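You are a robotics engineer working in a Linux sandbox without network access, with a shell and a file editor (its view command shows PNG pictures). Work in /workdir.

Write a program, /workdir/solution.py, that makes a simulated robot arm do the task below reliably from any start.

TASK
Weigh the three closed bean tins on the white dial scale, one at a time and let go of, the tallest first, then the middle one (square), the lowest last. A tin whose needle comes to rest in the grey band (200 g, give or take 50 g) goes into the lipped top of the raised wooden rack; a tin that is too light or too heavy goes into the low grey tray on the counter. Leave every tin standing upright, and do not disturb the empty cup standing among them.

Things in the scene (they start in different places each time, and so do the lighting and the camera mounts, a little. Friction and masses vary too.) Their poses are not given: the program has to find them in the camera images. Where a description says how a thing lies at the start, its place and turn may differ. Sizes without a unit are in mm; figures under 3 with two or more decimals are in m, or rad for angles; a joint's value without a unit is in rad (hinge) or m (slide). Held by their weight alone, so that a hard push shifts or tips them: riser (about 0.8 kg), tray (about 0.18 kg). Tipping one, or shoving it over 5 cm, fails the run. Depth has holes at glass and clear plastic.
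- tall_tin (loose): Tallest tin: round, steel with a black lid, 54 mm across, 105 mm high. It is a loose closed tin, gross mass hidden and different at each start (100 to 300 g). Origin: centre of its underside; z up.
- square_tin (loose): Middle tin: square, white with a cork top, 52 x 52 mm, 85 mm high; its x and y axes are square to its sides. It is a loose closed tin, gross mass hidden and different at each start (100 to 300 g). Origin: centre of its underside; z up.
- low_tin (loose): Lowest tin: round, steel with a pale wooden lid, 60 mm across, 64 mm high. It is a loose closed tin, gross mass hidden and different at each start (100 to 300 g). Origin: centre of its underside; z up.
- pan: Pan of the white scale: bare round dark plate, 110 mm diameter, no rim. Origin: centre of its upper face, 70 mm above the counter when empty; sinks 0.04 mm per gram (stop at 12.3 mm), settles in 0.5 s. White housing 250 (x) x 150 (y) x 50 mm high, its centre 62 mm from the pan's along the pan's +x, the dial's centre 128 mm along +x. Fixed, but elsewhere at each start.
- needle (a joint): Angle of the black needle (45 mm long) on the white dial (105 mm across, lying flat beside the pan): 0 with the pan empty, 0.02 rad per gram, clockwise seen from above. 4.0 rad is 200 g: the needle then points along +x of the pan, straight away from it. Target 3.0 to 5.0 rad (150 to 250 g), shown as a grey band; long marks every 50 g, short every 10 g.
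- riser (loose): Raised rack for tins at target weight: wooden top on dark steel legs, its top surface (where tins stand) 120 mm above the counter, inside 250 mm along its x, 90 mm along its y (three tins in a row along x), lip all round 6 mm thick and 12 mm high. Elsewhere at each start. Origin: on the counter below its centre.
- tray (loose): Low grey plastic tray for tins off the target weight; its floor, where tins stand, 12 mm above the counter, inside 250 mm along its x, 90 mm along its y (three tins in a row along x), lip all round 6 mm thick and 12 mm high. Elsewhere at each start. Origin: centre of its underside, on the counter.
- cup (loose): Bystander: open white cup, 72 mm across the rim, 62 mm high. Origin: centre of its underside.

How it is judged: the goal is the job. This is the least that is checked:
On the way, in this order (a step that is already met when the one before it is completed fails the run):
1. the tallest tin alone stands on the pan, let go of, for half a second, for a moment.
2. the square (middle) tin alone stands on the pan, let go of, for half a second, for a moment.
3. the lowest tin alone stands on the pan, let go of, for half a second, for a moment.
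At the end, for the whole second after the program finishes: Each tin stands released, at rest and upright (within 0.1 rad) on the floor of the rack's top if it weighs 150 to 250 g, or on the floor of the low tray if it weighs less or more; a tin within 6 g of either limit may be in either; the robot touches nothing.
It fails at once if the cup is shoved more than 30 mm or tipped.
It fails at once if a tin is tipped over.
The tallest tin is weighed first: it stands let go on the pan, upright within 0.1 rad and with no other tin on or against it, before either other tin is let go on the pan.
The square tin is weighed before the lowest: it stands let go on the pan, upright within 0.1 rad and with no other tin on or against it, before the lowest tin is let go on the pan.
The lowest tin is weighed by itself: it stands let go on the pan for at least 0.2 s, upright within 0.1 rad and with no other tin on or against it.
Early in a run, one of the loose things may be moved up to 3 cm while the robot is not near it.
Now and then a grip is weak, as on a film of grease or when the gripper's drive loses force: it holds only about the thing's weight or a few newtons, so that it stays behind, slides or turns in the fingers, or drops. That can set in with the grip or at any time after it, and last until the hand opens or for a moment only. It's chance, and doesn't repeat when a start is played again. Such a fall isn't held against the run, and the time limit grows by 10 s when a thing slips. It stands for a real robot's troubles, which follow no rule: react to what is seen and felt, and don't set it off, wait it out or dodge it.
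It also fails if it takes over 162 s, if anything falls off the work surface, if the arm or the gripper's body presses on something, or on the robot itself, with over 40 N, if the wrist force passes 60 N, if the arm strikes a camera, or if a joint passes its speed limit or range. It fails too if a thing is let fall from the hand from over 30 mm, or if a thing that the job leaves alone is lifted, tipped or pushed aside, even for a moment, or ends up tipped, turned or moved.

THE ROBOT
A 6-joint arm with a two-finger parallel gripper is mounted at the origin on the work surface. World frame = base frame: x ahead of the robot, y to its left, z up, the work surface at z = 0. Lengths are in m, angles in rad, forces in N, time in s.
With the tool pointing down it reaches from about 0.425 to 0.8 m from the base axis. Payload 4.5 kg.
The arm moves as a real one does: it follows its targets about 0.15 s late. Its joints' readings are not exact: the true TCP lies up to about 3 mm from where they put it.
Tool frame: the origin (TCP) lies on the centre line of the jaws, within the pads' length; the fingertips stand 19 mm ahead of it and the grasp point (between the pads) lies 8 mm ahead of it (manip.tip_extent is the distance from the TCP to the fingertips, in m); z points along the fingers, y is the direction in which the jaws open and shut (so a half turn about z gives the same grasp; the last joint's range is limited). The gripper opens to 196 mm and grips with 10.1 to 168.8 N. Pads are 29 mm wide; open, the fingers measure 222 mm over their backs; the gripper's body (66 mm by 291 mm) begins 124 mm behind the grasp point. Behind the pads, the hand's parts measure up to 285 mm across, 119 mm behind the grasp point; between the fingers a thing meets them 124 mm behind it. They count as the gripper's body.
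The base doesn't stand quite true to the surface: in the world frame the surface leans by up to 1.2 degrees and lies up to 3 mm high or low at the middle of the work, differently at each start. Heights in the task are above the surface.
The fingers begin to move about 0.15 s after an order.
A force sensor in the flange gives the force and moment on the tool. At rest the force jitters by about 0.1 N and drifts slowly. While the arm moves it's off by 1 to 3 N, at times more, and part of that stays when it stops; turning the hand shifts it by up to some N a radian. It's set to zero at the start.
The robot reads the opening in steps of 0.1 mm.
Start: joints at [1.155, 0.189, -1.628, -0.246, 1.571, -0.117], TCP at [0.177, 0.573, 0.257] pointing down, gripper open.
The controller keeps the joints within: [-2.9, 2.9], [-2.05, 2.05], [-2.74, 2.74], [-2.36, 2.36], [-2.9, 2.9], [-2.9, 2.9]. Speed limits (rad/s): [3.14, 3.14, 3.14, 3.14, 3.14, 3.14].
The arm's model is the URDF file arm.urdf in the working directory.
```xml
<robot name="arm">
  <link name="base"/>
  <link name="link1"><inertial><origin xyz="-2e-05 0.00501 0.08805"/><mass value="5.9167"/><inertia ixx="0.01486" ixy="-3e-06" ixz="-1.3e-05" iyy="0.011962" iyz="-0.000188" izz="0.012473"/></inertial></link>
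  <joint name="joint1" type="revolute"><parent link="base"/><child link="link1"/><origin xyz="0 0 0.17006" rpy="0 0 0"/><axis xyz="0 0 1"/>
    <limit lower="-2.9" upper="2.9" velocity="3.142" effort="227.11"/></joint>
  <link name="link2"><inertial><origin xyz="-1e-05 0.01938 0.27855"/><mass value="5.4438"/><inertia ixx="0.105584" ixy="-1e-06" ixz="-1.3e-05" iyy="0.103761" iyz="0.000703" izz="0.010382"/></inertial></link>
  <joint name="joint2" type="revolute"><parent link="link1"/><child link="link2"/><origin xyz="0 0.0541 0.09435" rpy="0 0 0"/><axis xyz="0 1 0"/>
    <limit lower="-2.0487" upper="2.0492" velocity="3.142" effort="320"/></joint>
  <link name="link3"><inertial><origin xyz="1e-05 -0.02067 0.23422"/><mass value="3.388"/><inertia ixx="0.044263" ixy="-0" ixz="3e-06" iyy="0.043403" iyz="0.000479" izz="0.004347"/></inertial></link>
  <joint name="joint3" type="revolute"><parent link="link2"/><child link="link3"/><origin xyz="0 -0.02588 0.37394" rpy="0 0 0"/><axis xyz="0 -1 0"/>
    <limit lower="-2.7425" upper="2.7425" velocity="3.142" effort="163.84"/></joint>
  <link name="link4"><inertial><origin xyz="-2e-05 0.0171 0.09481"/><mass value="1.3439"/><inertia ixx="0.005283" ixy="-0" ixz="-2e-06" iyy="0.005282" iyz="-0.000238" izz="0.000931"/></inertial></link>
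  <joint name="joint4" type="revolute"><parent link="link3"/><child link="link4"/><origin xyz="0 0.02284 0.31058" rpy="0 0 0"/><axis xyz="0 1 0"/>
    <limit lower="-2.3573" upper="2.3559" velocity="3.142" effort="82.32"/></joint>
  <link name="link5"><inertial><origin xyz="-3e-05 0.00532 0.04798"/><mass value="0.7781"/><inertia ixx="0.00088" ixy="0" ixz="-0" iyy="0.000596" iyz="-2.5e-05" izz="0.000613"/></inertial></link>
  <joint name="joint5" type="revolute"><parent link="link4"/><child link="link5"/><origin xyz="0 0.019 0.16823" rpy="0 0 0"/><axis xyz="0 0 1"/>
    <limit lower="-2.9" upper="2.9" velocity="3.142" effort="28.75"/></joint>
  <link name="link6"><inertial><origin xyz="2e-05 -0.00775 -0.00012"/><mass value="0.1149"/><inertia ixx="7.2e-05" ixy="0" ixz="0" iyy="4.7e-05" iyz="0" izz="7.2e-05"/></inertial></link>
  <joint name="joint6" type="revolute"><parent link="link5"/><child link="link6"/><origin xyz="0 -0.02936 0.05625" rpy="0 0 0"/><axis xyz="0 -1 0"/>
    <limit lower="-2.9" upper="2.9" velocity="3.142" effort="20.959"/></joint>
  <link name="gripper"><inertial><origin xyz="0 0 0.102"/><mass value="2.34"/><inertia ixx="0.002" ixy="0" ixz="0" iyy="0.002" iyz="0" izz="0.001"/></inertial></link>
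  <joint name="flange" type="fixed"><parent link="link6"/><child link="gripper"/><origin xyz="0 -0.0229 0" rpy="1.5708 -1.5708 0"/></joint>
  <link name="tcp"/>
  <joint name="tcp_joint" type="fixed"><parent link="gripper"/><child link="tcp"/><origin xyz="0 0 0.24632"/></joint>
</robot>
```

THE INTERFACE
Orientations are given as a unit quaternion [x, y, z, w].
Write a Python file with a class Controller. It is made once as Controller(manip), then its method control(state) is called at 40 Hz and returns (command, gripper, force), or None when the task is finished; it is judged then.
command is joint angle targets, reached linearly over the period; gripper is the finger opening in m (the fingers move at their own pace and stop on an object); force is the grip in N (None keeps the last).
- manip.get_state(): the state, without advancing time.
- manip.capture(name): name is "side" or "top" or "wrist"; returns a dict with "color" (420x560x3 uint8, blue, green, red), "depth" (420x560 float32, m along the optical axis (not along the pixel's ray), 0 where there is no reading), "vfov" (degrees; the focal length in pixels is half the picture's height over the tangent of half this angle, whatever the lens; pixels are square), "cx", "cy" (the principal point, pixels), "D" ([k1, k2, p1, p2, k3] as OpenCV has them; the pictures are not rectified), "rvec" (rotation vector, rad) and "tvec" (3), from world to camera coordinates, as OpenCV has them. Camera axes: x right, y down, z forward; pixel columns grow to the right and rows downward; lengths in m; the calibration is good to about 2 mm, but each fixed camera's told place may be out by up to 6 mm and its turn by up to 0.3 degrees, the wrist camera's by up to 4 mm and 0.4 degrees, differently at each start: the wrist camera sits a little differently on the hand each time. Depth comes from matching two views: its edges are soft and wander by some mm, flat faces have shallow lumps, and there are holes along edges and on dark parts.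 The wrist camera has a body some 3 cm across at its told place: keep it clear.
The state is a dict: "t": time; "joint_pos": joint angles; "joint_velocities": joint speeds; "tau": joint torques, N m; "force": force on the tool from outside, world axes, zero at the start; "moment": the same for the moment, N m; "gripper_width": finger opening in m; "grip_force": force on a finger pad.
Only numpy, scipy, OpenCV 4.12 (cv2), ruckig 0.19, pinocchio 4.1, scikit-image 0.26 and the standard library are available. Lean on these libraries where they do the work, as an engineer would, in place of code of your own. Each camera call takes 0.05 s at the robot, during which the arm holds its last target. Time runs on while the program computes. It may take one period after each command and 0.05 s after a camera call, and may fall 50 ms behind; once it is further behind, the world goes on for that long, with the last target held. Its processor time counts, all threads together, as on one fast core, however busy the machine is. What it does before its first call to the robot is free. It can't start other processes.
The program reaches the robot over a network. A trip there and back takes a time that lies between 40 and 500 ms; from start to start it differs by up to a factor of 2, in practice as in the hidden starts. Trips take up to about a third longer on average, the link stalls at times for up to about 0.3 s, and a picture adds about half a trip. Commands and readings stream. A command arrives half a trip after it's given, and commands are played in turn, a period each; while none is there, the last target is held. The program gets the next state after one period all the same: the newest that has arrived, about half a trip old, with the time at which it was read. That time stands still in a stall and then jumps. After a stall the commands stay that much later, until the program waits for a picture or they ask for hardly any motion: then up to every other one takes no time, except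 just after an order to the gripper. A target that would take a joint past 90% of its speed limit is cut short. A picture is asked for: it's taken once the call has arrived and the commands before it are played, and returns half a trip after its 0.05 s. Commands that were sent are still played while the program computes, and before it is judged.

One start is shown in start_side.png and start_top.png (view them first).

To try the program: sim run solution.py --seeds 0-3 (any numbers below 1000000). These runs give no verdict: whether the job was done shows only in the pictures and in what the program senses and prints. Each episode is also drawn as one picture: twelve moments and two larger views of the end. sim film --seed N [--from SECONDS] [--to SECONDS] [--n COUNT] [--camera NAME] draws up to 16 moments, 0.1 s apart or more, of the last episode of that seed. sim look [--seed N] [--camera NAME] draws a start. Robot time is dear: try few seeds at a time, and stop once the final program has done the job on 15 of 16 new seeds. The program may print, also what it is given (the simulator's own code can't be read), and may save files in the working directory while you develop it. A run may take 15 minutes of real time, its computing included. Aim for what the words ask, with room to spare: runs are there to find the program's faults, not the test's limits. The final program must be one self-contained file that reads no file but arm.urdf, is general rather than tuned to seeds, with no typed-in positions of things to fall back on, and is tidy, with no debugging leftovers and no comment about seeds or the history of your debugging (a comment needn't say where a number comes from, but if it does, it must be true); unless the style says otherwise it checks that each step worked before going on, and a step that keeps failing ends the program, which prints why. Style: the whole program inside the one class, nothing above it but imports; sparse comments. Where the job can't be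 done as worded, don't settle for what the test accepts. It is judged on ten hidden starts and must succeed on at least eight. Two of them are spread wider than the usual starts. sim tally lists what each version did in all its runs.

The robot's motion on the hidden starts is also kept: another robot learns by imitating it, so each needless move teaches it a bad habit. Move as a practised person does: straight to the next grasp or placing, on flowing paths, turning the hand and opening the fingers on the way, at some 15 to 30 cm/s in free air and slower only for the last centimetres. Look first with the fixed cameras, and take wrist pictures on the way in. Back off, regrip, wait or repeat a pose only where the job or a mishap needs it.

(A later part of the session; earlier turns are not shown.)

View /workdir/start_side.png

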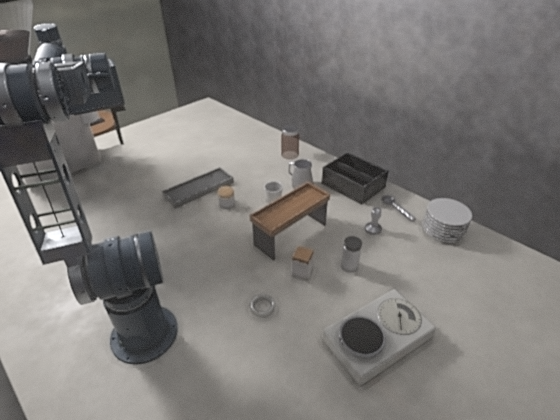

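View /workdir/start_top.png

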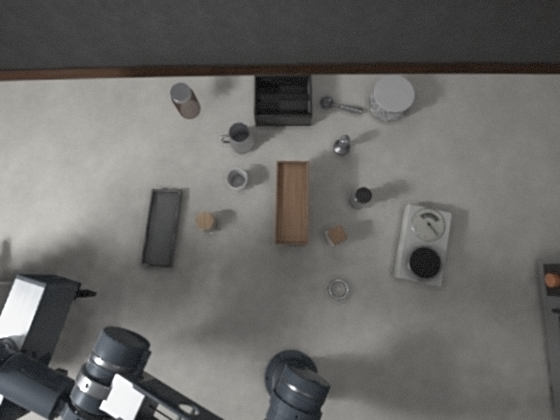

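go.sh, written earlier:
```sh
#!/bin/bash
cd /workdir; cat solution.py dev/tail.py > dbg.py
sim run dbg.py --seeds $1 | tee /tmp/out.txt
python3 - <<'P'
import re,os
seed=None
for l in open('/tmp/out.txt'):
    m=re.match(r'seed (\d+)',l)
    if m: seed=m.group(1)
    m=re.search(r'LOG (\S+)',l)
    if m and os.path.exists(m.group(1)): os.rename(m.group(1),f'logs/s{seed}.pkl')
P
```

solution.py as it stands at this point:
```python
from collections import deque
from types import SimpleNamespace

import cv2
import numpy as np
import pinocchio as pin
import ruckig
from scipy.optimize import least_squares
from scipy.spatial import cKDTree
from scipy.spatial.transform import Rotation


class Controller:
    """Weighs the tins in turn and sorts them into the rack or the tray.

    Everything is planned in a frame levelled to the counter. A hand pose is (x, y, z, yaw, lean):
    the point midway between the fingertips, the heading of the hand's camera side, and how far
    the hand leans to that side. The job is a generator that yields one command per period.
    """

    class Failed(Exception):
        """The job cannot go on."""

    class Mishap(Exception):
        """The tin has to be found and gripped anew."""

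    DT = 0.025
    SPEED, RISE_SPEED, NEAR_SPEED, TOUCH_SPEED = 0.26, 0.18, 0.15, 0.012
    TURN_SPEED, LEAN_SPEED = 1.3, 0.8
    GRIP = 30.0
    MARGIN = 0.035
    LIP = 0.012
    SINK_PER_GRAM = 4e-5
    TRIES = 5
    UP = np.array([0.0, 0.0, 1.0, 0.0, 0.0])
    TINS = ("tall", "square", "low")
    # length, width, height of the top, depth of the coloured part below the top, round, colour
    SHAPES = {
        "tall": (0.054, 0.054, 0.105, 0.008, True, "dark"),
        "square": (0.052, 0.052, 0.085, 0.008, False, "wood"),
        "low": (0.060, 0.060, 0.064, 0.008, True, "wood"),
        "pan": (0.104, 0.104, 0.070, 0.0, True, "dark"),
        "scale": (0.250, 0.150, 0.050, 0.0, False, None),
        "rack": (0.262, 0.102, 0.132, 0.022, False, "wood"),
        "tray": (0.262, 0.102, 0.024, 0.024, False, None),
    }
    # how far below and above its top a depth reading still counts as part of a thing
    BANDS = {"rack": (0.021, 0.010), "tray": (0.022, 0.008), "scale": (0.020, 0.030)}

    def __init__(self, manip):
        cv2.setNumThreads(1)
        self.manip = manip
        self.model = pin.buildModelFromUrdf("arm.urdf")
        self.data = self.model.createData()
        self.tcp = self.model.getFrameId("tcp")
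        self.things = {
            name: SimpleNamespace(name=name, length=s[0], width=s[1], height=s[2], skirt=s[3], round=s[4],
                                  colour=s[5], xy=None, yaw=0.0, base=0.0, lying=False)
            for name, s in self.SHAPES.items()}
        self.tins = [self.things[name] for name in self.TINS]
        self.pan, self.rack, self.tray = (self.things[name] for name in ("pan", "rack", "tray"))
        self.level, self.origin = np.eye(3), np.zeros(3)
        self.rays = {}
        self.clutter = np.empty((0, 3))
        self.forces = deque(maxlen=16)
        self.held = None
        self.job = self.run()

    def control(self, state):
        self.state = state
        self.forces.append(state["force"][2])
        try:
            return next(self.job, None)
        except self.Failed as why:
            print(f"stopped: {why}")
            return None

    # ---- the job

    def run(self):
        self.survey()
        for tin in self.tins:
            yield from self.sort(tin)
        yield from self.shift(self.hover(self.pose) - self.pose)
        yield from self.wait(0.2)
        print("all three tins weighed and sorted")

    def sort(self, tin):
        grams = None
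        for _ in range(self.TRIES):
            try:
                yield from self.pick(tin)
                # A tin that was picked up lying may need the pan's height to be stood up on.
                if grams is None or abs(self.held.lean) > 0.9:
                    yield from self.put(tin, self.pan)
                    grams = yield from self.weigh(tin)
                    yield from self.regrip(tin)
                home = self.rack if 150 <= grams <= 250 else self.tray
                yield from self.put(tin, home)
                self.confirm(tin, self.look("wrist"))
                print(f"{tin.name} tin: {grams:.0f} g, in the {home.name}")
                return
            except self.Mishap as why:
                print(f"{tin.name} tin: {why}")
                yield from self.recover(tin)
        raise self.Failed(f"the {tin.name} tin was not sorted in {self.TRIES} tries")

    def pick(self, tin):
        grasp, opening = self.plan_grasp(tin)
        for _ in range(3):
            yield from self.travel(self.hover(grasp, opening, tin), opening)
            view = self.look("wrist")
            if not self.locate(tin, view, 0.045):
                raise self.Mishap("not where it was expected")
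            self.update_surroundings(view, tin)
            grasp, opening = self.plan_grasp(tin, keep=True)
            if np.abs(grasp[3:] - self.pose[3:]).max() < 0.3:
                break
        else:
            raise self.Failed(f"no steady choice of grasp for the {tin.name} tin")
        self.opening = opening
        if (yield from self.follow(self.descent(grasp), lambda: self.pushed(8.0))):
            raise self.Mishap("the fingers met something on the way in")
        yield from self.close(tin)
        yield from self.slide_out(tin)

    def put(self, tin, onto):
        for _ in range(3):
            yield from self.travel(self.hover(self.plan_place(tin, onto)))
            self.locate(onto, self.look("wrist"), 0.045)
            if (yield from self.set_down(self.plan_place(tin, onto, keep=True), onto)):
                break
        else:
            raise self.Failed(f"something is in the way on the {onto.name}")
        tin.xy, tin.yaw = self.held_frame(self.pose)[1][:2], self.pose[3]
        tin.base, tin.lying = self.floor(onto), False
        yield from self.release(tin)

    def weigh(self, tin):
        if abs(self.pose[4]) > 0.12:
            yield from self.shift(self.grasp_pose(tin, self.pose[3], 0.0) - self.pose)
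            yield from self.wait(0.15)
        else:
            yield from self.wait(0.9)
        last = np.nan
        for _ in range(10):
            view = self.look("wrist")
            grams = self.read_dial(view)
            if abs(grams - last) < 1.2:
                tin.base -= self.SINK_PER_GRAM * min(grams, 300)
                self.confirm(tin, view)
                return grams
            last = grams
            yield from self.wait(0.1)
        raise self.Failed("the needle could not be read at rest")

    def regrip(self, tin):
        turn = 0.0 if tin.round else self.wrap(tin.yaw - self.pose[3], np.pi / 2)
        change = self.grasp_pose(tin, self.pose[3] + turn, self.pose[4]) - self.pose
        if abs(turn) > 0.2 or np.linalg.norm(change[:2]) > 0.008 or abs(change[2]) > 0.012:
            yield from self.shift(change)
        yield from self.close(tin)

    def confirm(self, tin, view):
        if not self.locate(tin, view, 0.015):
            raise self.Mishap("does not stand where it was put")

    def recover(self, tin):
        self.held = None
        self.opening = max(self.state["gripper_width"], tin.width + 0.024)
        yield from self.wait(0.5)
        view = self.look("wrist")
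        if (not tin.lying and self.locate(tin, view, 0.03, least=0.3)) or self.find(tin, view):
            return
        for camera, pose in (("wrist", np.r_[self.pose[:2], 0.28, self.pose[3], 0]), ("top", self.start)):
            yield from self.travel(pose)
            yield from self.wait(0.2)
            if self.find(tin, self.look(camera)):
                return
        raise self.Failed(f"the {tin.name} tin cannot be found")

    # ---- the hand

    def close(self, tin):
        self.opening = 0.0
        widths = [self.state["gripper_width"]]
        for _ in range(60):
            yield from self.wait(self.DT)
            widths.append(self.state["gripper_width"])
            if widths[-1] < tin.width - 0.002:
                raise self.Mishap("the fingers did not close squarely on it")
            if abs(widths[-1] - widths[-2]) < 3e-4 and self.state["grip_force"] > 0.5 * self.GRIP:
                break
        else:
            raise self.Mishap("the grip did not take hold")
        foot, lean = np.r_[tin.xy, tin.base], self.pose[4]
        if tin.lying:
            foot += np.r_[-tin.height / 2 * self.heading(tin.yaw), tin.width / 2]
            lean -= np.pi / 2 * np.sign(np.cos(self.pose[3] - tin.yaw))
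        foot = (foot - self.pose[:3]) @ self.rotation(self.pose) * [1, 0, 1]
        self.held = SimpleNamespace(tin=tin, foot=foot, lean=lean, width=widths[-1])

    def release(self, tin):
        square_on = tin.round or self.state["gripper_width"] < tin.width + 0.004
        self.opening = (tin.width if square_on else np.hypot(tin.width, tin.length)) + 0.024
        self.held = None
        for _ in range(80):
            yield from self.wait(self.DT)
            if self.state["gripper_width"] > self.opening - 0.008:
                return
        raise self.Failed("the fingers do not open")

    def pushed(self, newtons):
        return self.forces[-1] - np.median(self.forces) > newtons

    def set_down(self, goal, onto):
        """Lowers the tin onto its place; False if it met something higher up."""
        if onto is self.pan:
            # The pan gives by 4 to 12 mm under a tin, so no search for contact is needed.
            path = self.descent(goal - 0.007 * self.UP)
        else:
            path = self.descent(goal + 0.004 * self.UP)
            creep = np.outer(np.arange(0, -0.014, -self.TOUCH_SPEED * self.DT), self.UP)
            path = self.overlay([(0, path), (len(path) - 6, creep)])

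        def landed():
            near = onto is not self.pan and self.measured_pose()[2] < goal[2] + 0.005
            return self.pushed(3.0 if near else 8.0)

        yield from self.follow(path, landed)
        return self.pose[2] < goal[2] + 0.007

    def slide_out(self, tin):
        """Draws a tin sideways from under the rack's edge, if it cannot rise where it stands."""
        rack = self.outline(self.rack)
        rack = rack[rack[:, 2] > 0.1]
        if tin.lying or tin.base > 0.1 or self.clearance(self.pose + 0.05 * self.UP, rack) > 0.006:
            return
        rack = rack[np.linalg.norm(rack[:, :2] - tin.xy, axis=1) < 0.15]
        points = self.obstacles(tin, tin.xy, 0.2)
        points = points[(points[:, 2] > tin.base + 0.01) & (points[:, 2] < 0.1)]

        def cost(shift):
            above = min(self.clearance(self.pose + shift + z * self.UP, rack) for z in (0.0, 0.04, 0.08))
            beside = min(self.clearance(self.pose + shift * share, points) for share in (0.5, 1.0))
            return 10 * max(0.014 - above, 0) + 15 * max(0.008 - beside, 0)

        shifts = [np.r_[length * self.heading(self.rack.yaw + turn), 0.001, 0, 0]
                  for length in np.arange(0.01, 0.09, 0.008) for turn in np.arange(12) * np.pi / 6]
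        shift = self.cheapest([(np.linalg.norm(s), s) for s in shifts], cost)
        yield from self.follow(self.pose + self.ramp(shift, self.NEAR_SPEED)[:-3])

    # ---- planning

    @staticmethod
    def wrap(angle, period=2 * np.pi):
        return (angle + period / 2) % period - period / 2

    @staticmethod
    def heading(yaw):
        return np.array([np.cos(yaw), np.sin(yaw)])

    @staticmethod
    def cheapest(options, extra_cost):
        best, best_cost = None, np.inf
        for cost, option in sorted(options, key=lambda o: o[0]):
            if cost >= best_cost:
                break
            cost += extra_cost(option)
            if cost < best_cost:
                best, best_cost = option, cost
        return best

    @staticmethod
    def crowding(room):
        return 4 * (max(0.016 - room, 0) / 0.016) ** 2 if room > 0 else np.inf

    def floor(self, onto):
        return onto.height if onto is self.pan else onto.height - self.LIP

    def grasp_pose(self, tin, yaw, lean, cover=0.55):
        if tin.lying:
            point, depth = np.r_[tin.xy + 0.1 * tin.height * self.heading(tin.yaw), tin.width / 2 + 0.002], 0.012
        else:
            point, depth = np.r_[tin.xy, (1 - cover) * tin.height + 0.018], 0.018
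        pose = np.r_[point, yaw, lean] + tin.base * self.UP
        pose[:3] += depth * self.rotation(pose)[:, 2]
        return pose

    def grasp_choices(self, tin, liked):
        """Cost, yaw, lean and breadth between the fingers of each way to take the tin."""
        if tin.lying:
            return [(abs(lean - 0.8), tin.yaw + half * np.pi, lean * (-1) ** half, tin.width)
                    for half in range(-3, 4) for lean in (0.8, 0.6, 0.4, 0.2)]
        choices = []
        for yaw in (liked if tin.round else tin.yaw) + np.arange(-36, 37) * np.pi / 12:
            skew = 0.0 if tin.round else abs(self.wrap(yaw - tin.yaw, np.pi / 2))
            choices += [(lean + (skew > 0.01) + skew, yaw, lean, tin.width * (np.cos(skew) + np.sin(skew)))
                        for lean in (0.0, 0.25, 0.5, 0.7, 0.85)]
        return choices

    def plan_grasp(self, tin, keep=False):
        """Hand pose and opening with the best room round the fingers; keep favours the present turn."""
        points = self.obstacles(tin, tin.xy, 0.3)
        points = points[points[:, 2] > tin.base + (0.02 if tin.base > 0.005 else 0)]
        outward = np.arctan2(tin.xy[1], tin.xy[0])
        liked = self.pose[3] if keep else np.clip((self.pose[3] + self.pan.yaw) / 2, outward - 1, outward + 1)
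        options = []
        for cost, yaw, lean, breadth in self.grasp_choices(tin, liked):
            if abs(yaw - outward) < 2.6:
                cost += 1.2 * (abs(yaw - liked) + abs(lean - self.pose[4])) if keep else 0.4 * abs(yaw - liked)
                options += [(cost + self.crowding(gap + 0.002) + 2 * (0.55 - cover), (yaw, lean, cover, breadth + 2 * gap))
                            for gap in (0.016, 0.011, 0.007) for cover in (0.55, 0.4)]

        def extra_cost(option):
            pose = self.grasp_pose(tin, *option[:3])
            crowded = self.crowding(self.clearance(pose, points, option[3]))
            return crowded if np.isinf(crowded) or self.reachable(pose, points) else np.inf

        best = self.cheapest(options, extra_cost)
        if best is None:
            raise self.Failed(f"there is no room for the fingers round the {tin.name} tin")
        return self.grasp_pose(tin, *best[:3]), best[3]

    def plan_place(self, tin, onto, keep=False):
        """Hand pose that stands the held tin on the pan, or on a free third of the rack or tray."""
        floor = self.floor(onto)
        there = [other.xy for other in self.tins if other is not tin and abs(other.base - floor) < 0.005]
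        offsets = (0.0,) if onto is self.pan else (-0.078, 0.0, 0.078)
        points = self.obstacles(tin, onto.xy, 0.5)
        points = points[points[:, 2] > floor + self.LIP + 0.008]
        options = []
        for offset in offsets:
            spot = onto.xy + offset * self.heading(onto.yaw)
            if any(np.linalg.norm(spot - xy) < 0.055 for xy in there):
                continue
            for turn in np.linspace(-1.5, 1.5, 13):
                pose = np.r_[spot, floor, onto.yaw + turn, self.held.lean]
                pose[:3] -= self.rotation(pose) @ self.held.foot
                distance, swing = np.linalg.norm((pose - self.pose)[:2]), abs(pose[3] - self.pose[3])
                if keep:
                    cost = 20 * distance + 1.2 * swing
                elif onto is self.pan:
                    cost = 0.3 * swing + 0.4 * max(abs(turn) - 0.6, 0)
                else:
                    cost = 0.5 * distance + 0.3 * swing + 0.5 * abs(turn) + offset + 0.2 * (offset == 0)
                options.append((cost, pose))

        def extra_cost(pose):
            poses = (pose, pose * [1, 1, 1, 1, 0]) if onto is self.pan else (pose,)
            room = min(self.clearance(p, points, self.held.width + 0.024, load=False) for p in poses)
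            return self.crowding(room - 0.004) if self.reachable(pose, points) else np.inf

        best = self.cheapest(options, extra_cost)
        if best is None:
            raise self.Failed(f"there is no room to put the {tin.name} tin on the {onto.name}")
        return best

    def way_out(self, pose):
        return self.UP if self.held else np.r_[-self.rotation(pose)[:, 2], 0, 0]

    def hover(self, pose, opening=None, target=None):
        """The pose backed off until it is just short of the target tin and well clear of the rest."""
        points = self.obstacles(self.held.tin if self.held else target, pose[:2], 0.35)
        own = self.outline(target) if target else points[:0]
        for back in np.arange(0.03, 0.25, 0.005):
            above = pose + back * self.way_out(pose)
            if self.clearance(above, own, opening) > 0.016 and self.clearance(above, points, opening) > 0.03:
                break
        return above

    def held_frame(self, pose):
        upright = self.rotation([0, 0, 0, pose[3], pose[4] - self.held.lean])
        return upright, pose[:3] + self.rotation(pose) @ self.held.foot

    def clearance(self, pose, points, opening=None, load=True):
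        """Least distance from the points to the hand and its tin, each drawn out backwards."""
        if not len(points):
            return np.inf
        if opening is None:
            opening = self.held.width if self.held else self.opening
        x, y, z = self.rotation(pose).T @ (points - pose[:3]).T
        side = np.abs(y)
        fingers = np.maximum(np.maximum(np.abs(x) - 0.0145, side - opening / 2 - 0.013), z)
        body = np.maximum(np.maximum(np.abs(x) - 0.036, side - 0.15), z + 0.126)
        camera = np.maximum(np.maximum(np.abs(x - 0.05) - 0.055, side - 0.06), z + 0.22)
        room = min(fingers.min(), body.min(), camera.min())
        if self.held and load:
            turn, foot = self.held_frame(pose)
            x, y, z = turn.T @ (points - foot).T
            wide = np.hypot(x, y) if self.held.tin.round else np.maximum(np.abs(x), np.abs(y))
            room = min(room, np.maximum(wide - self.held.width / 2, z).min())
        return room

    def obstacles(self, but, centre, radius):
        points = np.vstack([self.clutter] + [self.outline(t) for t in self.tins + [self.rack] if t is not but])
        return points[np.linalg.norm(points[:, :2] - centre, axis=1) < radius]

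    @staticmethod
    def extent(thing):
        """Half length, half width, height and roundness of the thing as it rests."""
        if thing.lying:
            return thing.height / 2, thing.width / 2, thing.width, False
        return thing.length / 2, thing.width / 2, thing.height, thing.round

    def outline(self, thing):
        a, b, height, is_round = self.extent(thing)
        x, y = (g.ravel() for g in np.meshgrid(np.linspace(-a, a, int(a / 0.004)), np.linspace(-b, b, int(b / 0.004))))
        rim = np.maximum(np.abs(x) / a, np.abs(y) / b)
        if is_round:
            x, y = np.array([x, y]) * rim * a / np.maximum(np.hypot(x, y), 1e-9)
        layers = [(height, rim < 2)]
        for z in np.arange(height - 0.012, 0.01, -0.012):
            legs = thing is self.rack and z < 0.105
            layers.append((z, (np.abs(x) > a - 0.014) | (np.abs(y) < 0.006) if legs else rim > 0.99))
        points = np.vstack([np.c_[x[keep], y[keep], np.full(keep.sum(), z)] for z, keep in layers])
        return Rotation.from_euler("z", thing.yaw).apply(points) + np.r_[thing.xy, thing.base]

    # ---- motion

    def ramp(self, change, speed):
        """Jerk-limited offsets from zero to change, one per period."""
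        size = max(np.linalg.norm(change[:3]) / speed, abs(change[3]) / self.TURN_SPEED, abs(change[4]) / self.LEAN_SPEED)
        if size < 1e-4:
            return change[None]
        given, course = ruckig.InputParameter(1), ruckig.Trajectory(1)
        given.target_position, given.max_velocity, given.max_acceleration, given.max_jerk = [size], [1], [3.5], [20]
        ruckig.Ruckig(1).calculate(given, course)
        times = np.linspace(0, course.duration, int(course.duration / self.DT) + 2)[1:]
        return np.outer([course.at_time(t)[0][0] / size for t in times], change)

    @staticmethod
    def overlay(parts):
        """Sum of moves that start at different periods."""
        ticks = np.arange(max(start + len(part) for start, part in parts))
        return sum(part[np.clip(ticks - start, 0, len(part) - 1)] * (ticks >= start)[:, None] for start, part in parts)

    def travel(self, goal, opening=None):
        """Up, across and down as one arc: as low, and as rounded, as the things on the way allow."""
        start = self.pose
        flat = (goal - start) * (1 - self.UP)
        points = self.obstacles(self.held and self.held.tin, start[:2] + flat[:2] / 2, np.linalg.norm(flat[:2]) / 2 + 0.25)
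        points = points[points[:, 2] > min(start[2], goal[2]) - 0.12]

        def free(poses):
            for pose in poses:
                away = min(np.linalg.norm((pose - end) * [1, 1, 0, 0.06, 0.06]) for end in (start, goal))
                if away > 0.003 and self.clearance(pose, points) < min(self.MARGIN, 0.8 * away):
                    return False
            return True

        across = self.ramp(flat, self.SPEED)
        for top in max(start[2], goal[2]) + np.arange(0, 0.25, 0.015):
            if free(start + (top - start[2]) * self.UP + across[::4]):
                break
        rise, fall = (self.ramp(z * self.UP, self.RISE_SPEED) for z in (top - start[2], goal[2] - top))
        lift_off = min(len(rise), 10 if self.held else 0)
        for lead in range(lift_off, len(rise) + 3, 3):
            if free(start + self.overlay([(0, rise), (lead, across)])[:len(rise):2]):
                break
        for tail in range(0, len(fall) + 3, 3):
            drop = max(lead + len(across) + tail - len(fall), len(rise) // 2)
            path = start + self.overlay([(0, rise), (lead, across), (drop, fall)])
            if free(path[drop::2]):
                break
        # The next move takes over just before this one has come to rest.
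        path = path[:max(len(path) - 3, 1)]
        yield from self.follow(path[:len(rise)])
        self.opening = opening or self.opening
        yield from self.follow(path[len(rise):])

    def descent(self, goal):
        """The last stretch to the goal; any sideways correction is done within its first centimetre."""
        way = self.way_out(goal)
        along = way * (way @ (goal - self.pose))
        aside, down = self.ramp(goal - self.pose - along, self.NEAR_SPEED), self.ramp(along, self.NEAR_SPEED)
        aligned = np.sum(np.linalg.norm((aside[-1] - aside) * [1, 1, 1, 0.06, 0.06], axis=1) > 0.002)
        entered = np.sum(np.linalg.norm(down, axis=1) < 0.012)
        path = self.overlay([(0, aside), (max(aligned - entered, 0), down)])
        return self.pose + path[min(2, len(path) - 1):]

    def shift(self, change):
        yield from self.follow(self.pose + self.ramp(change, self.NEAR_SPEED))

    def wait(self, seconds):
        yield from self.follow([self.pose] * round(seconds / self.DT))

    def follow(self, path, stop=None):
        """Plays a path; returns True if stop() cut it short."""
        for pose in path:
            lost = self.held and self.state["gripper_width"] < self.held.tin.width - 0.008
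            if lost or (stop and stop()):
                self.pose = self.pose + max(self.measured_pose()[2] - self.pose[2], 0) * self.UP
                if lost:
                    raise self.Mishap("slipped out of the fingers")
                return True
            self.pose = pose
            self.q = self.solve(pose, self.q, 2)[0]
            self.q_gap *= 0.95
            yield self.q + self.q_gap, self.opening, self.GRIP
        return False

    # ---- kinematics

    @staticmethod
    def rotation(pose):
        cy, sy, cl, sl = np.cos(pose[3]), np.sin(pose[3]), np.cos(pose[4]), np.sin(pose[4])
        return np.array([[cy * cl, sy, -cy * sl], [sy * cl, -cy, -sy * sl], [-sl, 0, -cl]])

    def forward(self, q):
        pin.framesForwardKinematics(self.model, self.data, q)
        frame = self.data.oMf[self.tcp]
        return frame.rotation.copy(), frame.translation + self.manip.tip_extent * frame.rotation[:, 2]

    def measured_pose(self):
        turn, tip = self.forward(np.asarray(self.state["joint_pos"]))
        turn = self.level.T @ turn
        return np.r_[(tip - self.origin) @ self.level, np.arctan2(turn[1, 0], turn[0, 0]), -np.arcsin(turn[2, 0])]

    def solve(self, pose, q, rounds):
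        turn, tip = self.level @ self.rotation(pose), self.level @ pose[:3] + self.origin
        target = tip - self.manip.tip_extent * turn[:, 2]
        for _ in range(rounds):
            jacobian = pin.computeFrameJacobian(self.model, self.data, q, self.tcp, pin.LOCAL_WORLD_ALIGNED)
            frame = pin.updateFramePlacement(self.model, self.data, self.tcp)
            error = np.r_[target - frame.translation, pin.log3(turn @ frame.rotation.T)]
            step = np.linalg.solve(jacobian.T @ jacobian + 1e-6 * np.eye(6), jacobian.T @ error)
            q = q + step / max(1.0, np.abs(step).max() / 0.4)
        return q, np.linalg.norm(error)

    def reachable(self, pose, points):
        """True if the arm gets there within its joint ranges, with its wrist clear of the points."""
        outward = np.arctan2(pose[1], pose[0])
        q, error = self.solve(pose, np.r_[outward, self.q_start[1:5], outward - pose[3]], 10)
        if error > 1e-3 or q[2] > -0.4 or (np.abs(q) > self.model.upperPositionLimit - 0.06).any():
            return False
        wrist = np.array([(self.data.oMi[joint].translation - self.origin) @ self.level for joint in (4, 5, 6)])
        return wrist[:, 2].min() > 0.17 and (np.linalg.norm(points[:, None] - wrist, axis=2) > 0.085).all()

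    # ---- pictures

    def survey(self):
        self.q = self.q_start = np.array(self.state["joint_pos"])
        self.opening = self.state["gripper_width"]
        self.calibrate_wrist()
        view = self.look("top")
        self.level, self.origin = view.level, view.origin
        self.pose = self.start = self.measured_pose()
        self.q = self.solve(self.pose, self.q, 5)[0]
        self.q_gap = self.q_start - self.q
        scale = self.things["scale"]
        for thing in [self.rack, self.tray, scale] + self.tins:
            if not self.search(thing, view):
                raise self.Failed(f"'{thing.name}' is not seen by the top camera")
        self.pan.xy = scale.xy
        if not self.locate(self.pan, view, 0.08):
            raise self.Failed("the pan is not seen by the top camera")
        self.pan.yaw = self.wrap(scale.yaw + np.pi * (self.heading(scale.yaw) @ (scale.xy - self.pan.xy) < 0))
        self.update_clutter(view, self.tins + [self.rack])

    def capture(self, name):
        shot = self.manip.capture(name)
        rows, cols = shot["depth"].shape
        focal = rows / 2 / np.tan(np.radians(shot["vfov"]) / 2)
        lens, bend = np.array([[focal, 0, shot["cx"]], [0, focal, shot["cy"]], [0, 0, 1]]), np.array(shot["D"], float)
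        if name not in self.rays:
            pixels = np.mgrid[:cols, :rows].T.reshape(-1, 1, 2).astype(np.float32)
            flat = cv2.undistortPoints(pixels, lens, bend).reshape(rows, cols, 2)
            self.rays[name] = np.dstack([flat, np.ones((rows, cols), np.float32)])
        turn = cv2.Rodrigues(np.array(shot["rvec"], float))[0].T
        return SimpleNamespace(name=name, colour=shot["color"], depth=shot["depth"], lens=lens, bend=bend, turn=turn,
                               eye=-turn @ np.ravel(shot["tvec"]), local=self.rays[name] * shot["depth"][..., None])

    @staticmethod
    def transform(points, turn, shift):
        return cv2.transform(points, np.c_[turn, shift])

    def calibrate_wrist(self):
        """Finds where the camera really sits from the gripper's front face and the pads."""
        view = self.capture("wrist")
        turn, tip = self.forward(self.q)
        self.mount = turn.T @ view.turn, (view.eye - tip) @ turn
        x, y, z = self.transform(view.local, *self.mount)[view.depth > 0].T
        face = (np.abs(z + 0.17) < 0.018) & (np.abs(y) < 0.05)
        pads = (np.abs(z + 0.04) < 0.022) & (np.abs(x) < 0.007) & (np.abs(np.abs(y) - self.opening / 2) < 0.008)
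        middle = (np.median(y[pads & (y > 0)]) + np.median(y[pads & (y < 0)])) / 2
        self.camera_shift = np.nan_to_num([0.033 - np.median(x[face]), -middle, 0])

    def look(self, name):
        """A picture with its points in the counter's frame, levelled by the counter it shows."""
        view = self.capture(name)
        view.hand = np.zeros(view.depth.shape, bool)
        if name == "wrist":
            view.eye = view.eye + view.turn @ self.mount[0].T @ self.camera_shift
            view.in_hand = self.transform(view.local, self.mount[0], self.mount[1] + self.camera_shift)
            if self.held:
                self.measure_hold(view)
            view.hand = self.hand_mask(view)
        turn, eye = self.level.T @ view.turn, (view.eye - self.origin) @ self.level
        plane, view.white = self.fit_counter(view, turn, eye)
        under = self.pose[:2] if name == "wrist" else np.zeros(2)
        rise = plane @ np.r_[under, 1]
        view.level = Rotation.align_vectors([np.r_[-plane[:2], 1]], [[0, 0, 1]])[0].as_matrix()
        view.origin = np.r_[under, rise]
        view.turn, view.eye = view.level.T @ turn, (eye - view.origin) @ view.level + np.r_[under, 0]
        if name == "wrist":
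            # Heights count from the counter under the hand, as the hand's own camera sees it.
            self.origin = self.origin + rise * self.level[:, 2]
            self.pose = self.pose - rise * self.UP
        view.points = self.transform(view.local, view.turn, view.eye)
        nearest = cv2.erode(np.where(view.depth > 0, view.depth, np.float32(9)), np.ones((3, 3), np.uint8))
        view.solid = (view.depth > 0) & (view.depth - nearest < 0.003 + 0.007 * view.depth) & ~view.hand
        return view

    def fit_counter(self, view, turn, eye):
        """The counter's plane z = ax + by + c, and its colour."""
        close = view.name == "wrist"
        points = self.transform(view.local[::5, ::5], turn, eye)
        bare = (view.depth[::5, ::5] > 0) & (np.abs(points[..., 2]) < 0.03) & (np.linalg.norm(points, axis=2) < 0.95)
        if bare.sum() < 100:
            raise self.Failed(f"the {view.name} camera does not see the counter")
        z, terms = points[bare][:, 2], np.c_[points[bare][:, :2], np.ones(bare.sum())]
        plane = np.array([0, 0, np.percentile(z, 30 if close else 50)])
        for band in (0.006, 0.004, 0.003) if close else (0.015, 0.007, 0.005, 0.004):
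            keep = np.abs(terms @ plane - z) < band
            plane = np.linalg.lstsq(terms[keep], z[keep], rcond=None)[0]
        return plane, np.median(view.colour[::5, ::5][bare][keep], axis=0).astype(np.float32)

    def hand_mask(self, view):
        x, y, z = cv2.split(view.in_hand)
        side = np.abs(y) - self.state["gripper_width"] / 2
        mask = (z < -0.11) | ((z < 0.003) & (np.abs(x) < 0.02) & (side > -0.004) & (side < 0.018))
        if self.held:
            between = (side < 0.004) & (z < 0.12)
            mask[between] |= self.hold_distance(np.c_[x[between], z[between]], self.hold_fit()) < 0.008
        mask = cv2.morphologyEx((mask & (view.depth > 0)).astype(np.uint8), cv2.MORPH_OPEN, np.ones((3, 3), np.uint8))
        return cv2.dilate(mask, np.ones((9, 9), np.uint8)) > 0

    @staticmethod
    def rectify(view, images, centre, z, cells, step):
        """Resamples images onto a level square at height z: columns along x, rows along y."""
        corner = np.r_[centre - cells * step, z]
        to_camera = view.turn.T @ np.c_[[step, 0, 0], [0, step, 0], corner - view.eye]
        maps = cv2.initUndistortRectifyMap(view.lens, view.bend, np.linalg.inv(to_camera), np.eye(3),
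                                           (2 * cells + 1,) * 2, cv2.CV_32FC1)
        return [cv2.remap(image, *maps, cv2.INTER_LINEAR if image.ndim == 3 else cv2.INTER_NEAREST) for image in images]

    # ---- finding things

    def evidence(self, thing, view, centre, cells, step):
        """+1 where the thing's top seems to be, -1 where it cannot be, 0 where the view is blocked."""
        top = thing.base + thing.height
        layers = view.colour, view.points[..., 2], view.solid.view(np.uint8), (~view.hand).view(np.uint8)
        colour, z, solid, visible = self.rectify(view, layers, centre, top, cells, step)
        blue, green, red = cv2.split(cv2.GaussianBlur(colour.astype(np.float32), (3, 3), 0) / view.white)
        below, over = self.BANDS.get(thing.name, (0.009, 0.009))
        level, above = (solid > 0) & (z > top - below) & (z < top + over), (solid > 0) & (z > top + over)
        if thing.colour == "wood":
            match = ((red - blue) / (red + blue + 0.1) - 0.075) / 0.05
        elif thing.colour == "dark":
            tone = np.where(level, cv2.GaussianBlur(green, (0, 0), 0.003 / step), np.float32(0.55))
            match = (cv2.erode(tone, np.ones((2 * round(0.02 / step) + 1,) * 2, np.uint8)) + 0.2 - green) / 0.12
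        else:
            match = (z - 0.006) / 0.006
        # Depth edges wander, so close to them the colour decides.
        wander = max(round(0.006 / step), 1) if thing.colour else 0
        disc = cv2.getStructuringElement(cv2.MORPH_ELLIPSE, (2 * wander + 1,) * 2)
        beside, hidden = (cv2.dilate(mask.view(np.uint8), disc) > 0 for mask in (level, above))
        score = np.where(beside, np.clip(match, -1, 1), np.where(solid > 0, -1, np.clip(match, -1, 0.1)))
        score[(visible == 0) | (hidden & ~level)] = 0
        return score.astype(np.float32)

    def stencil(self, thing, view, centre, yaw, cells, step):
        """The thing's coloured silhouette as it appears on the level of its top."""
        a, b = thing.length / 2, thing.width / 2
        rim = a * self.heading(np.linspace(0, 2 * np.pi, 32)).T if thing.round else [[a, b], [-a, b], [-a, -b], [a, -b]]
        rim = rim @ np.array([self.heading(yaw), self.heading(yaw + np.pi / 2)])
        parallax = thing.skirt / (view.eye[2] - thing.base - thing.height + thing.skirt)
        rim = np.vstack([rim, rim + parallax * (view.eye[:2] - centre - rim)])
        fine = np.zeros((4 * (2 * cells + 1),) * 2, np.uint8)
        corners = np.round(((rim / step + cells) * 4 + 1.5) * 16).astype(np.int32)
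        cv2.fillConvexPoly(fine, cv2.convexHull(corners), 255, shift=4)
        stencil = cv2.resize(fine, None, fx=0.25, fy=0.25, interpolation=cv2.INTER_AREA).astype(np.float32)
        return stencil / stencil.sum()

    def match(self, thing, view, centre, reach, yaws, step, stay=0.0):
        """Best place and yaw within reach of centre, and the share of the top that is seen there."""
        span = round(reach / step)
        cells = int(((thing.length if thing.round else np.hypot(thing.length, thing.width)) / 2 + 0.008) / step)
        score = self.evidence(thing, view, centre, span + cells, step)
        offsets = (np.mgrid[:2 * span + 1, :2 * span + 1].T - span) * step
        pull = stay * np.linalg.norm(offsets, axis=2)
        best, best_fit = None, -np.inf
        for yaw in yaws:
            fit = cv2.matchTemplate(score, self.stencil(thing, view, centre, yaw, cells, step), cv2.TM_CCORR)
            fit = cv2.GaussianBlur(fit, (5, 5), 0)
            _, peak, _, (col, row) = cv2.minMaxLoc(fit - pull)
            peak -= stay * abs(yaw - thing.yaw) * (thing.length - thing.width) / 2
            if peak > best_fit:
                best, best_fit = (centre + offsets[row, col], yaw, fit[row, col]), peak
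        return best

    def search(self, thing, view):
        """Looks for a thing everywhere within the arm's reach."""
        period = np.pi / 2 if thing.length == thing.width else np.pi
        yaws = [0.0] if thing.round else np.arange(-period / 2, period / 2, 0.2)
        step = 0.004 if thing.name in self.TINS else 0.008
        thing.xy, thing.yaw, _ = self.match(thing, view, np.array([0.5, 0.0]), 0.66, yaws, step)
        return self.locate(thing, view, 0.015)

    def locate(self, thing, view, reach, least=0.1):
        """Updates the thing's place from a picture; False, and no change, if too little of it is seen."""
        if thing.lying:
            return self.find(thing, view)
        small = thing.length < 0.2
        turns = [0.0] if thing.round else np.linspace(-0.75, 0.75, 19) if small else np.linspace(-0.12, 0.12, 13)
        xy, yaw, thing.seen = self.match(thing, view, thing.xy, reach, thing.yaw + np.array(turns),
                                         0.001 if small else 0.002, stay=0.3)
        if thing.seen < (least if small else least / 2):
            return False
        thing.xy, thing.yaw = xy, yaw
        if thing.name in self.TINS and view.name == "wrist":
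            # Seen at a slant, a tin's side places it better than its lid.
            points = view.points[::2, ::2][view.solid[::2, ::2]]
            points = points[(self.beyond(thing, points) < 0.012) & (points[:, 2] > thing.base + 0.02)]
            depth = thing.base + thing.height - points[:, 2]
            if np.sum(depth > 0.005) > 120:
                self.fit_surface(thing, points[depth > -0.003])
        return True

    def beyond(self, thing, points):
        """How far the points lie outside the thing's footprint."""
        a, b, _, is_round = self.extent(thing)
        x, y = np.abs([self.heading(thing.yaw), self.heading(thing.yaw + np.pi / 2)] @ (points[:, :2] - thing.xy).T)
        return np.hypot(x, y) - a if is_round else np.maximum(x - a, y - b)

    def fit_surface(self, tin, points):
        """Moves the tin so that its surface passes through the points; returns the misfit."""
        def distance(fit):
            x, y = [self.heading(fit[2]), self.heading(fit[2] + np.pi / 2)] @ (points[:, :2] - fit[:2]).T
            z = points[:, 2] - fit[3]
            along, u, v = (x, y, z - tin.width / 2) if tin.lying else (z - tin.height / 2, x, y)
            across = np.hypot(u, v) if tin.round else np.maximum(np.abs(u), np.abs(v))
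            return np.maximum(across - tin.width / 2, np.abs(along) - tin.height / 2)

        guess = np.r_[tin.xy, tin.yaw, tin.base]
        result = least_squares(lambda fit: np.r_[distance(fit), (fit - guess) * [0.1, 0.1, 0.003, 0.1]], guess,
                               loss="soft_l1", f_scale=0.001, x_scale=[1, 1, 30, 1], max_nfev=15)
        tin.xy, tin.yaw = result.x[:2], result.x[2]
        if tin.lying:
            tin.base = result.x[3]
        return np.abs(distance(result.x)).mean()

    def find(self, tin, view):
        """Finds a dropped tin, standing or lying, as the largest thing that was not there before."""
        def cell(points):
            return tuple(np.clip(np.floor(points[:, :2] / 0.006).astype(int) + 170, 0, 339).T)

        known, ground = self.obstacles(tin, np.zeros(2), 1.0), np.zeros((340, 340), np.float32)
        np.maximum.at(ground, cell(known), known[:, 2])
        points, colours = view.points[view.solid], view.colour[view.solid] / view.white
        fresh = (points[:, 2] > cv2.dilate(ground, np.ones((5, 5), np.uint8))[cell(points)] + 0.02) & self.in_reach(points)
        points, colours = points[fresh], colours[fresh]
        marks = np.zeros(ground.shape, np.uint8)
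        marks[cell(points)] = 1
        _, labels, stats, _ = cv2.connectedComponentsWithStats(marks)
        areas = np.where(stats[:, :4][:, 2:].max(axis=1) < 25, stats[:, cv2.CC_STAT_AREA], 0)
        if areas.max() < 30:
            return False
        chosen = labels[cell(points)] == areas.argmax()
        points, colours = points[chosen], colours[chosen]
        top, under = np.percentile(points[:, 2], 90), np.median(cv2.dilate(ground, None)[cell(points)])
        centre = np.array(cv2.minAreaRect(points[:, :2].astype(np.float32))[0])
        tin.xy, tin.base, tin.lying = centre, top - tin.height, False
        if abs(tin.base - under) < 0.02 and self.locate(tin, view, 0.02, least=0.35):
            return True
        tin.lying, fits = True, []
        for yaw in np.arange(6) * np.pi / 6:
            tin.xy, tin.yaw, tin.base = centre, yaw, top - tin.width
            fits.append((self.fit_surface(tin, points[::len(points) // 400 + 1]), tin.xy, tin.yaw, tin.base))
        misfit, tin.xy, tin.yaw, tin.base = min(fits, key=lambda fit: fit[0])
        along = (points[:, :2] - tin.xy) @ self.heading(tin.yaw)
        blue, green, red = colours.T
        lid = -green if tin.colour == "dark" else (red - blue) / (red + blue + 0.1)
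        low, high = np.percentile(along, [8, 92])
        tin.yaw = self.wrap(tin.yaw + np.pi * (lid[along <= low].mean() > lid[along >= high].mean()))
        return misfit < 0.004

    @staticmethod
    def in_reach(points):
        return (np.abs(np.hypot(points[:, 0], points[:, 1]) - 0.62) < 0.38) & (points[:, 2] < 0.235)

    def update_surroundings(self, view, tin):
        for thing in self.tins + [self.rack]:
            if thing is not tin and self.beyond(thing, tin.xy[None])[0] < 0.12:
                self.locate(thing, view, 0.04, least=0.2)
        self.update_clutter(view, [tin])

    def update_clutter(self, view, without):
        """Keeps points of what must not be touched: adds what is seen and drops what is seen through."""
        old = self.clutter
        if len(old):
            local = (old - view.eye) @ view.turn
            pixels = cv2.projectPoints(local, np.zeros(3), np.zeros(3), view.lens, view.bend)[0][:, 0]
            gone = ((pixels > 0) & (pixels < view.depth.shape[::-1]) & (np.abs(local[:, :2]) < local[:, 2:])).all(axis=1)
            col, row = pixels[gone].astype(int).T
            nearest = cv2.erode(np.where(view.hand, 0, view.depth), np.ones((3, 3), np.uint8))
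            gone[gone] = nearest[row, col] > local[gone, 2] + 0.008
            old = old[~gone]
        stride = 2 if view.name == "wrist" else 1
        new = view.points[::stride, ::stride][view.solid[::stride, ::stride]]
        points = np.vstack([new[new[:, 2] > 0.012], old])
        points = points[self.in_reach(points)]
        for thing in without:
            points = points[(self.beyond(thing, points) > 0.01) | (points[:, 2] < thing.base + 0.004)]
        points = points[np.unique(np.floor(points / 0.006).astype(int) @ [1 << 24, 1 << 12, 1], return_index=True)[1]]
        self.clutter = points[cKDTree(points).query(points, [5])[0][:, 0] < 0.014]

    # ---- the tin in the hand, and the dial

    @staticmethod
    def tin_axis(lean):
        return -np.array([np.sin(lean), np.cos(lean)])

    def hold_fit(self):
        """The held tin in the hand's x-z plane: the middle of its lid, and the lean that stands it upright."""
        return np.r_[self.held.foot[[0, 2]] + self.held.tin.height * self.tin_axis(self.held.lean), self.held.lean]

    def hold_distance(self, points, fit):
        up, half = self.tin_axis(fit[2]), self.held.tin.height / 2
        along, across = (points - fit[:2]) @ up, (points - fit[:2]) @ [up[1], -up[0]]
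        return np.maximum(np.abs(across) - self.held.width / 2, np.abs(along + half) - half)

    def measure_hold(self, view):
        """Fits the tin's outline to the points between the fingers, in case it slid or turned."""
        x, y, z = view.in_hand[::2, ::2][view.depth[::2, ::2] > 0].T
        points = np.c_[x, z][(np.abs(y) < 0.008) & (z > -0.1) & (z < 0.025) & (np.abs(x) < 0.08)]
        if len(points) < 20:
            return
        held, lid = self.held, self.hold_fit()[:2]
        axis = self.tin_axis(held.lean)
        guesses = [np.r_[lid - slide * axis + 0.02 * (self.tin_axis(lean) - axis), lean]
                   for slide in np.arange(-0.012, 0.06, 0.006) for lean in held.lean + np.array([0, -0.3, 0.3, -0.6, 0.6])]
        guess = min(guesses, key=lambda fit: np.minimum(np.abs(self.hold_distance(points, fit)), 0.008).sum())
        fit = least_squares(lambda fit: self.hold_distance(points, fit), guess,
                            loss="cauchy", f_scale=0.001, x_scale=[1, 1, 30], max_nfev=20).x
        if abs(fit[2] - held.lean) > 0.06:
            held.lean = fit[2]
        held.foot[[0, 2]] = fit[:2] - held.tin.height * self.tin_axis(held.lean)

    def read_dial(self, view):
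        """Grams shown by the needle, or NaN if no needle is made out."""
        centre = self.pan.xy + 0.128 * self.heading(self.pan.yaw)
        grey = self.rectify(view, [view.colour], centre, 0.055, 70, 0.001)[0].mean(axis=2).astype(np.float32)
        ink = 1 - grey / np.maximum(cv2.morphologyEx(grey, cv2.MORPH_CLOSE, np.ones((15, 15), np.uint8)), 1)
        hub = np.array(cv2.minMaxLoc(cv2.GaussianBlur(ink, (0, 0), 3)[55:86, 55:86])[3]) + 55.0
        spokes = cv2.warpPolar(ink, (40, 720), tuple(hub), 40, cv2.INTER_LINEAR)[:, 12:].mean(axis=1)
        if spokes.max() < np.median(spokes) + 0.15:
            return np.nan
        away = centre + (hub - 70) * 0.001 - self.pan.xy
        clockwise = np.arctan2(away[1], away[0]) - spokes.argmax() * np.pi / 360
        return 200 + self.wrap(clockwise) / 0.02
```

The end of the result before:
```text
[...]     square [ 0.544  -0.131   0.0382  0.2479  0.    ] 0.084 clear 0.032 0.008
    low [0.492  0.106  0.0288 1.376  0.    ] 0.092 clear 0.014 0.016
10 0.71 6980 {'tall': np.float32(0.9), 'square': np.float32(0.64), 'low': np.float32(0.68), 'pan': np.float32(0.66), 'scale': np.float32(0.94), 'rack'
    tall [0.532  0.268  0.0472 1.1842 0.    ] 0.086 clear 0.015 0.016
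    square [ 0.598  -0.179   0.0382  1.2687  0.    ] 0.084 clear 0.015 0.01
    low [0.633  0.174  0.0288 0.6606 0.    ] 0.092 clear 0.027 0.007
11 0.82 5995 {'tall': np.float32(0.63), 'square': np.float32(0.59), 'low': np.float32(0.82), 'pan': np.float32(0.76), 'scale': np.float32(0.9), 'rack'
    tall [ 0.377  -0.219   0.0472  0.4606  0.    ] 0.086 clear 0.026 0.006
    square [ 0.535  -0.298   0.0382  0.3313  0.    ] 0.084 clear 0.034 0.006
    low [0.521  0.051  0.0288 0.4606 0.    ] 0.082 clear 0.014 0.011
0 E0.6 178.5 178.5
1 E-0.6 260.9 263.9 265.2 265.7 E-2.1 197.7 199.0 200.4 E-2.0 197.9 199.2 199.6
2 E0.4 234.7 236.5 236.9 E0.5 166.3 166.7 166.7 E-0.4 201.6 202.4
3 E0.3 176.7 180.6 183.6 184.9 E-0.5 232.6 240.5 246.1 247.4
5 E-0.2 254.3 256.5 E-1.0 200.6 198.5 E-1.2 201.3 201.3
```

```bash
cd /workdir; cat > dev/ed.py <<'E'
s=open('/workdir/solution.py').read()
def rep(a,b):
    global s
    assert s.count(a)==1,(s.count(a),a)
    s=s.replace(a,b); open('/workdir/solution.py','w').write(s)
def between(a,b,new):
    global s
    i=s.index(a); j=s.index(b,i); s=s[:i]+new+s[j:]; open('/workdir/solution.py','w').write(s)
E
cd dev; python3 - <<'E'
from ed import *
rep('''            self.locate(onto, self.look("wrist"), 0.045)
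''','''            view = self.look("wrist")
            self.locate(onto, view, 0.045)
            if onto is self.pan:
                empty = self.wrap(self.read_dial(view), 2 * np.pi / self.RAD_PER_GRAM)
                self.tare = empty if abs(empty) < 5 else 0.0
''')
rep("grams = self.read_dial(view)\n","grams = self.read_dial(view) - self.tare\n")
rep("    SINK_PER_GRAM = 4e-5\n","    SINK_PER_GRAM, RAD_PER_GRAM = 4e-5, 0.02\n")
rep("self.wrap(clockwise) / 0.02","self.wrap(clockwise) / self.RAD_PER_GRAM")
E
cd ..; time dev/go.sh 0,25,33,35
```

```text
seed 0: stopped at 12.90 s: the arm or the gripper's body pressed on something with over 40 N (arm upper on tall_tin_c0) (12.9 s, 0.72 s of it while the program computed)
  peaks (forces smoothed over 0.04 s; joint_speed as a share of its limit): {'wrist_N': 43.19, 'joint_speed': 0.85}
  printed:
    LOG logs/r1799226443076434795.pkl
seed 25: ran (21.19 s, 0.75 s of it while the program computed)
  peaks (forces smoothed over 0.04 s; joint_speed as a share of its limit): {'wrist_N': 9.76, 'joint_speed': 0.27}
  printed:
    LOG logs/r1799226445107823802.pkl
    tall tin: slipped out of the fingers
    tall tin: 179 g, in the rack
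    stopped: there is no room for the fingers round the square tin
seed 33: ran (16.29 s, 1.24 s of it while the program computed)
  peaks (forces smoothed over 0.04 s; joint_speed as a share of its limit): {'wrist_N': 9.76, 'joint_speed': 0.53}
  printed:
    LOG logs/r1799226445326826077.pkl
    tall tin: 207 g, in the rack
    stopped: there is no room for the fingers round the square tin
seed 35: ran (15.6 s, 0.52 s of it while the program computed)
  peaks (forces smoothed over 0.04 s; joint_speed as a share of its limit): {'wrist_N': 8.88, 'joint_speed': 0.25}
  printed:
    LOG logs/r1799226444479243112.pkl
    tall tin: 209 g, in the rack
    stopped: there is no room for the fingers round the square tin
seed 0 drawn, picture: /workdir/pics/film_21_0.png
seed 25 drawn, picture: /workdir/pics/film_21_25.png
seed 33 drawn, picture: /workdir/pics/film_21_33.png
seed 35 drawn, picture: /workdir/pics/film_21_35.png
4 run

real	1m5.501s
user	0m0.081s
sys	0m0.029s
```

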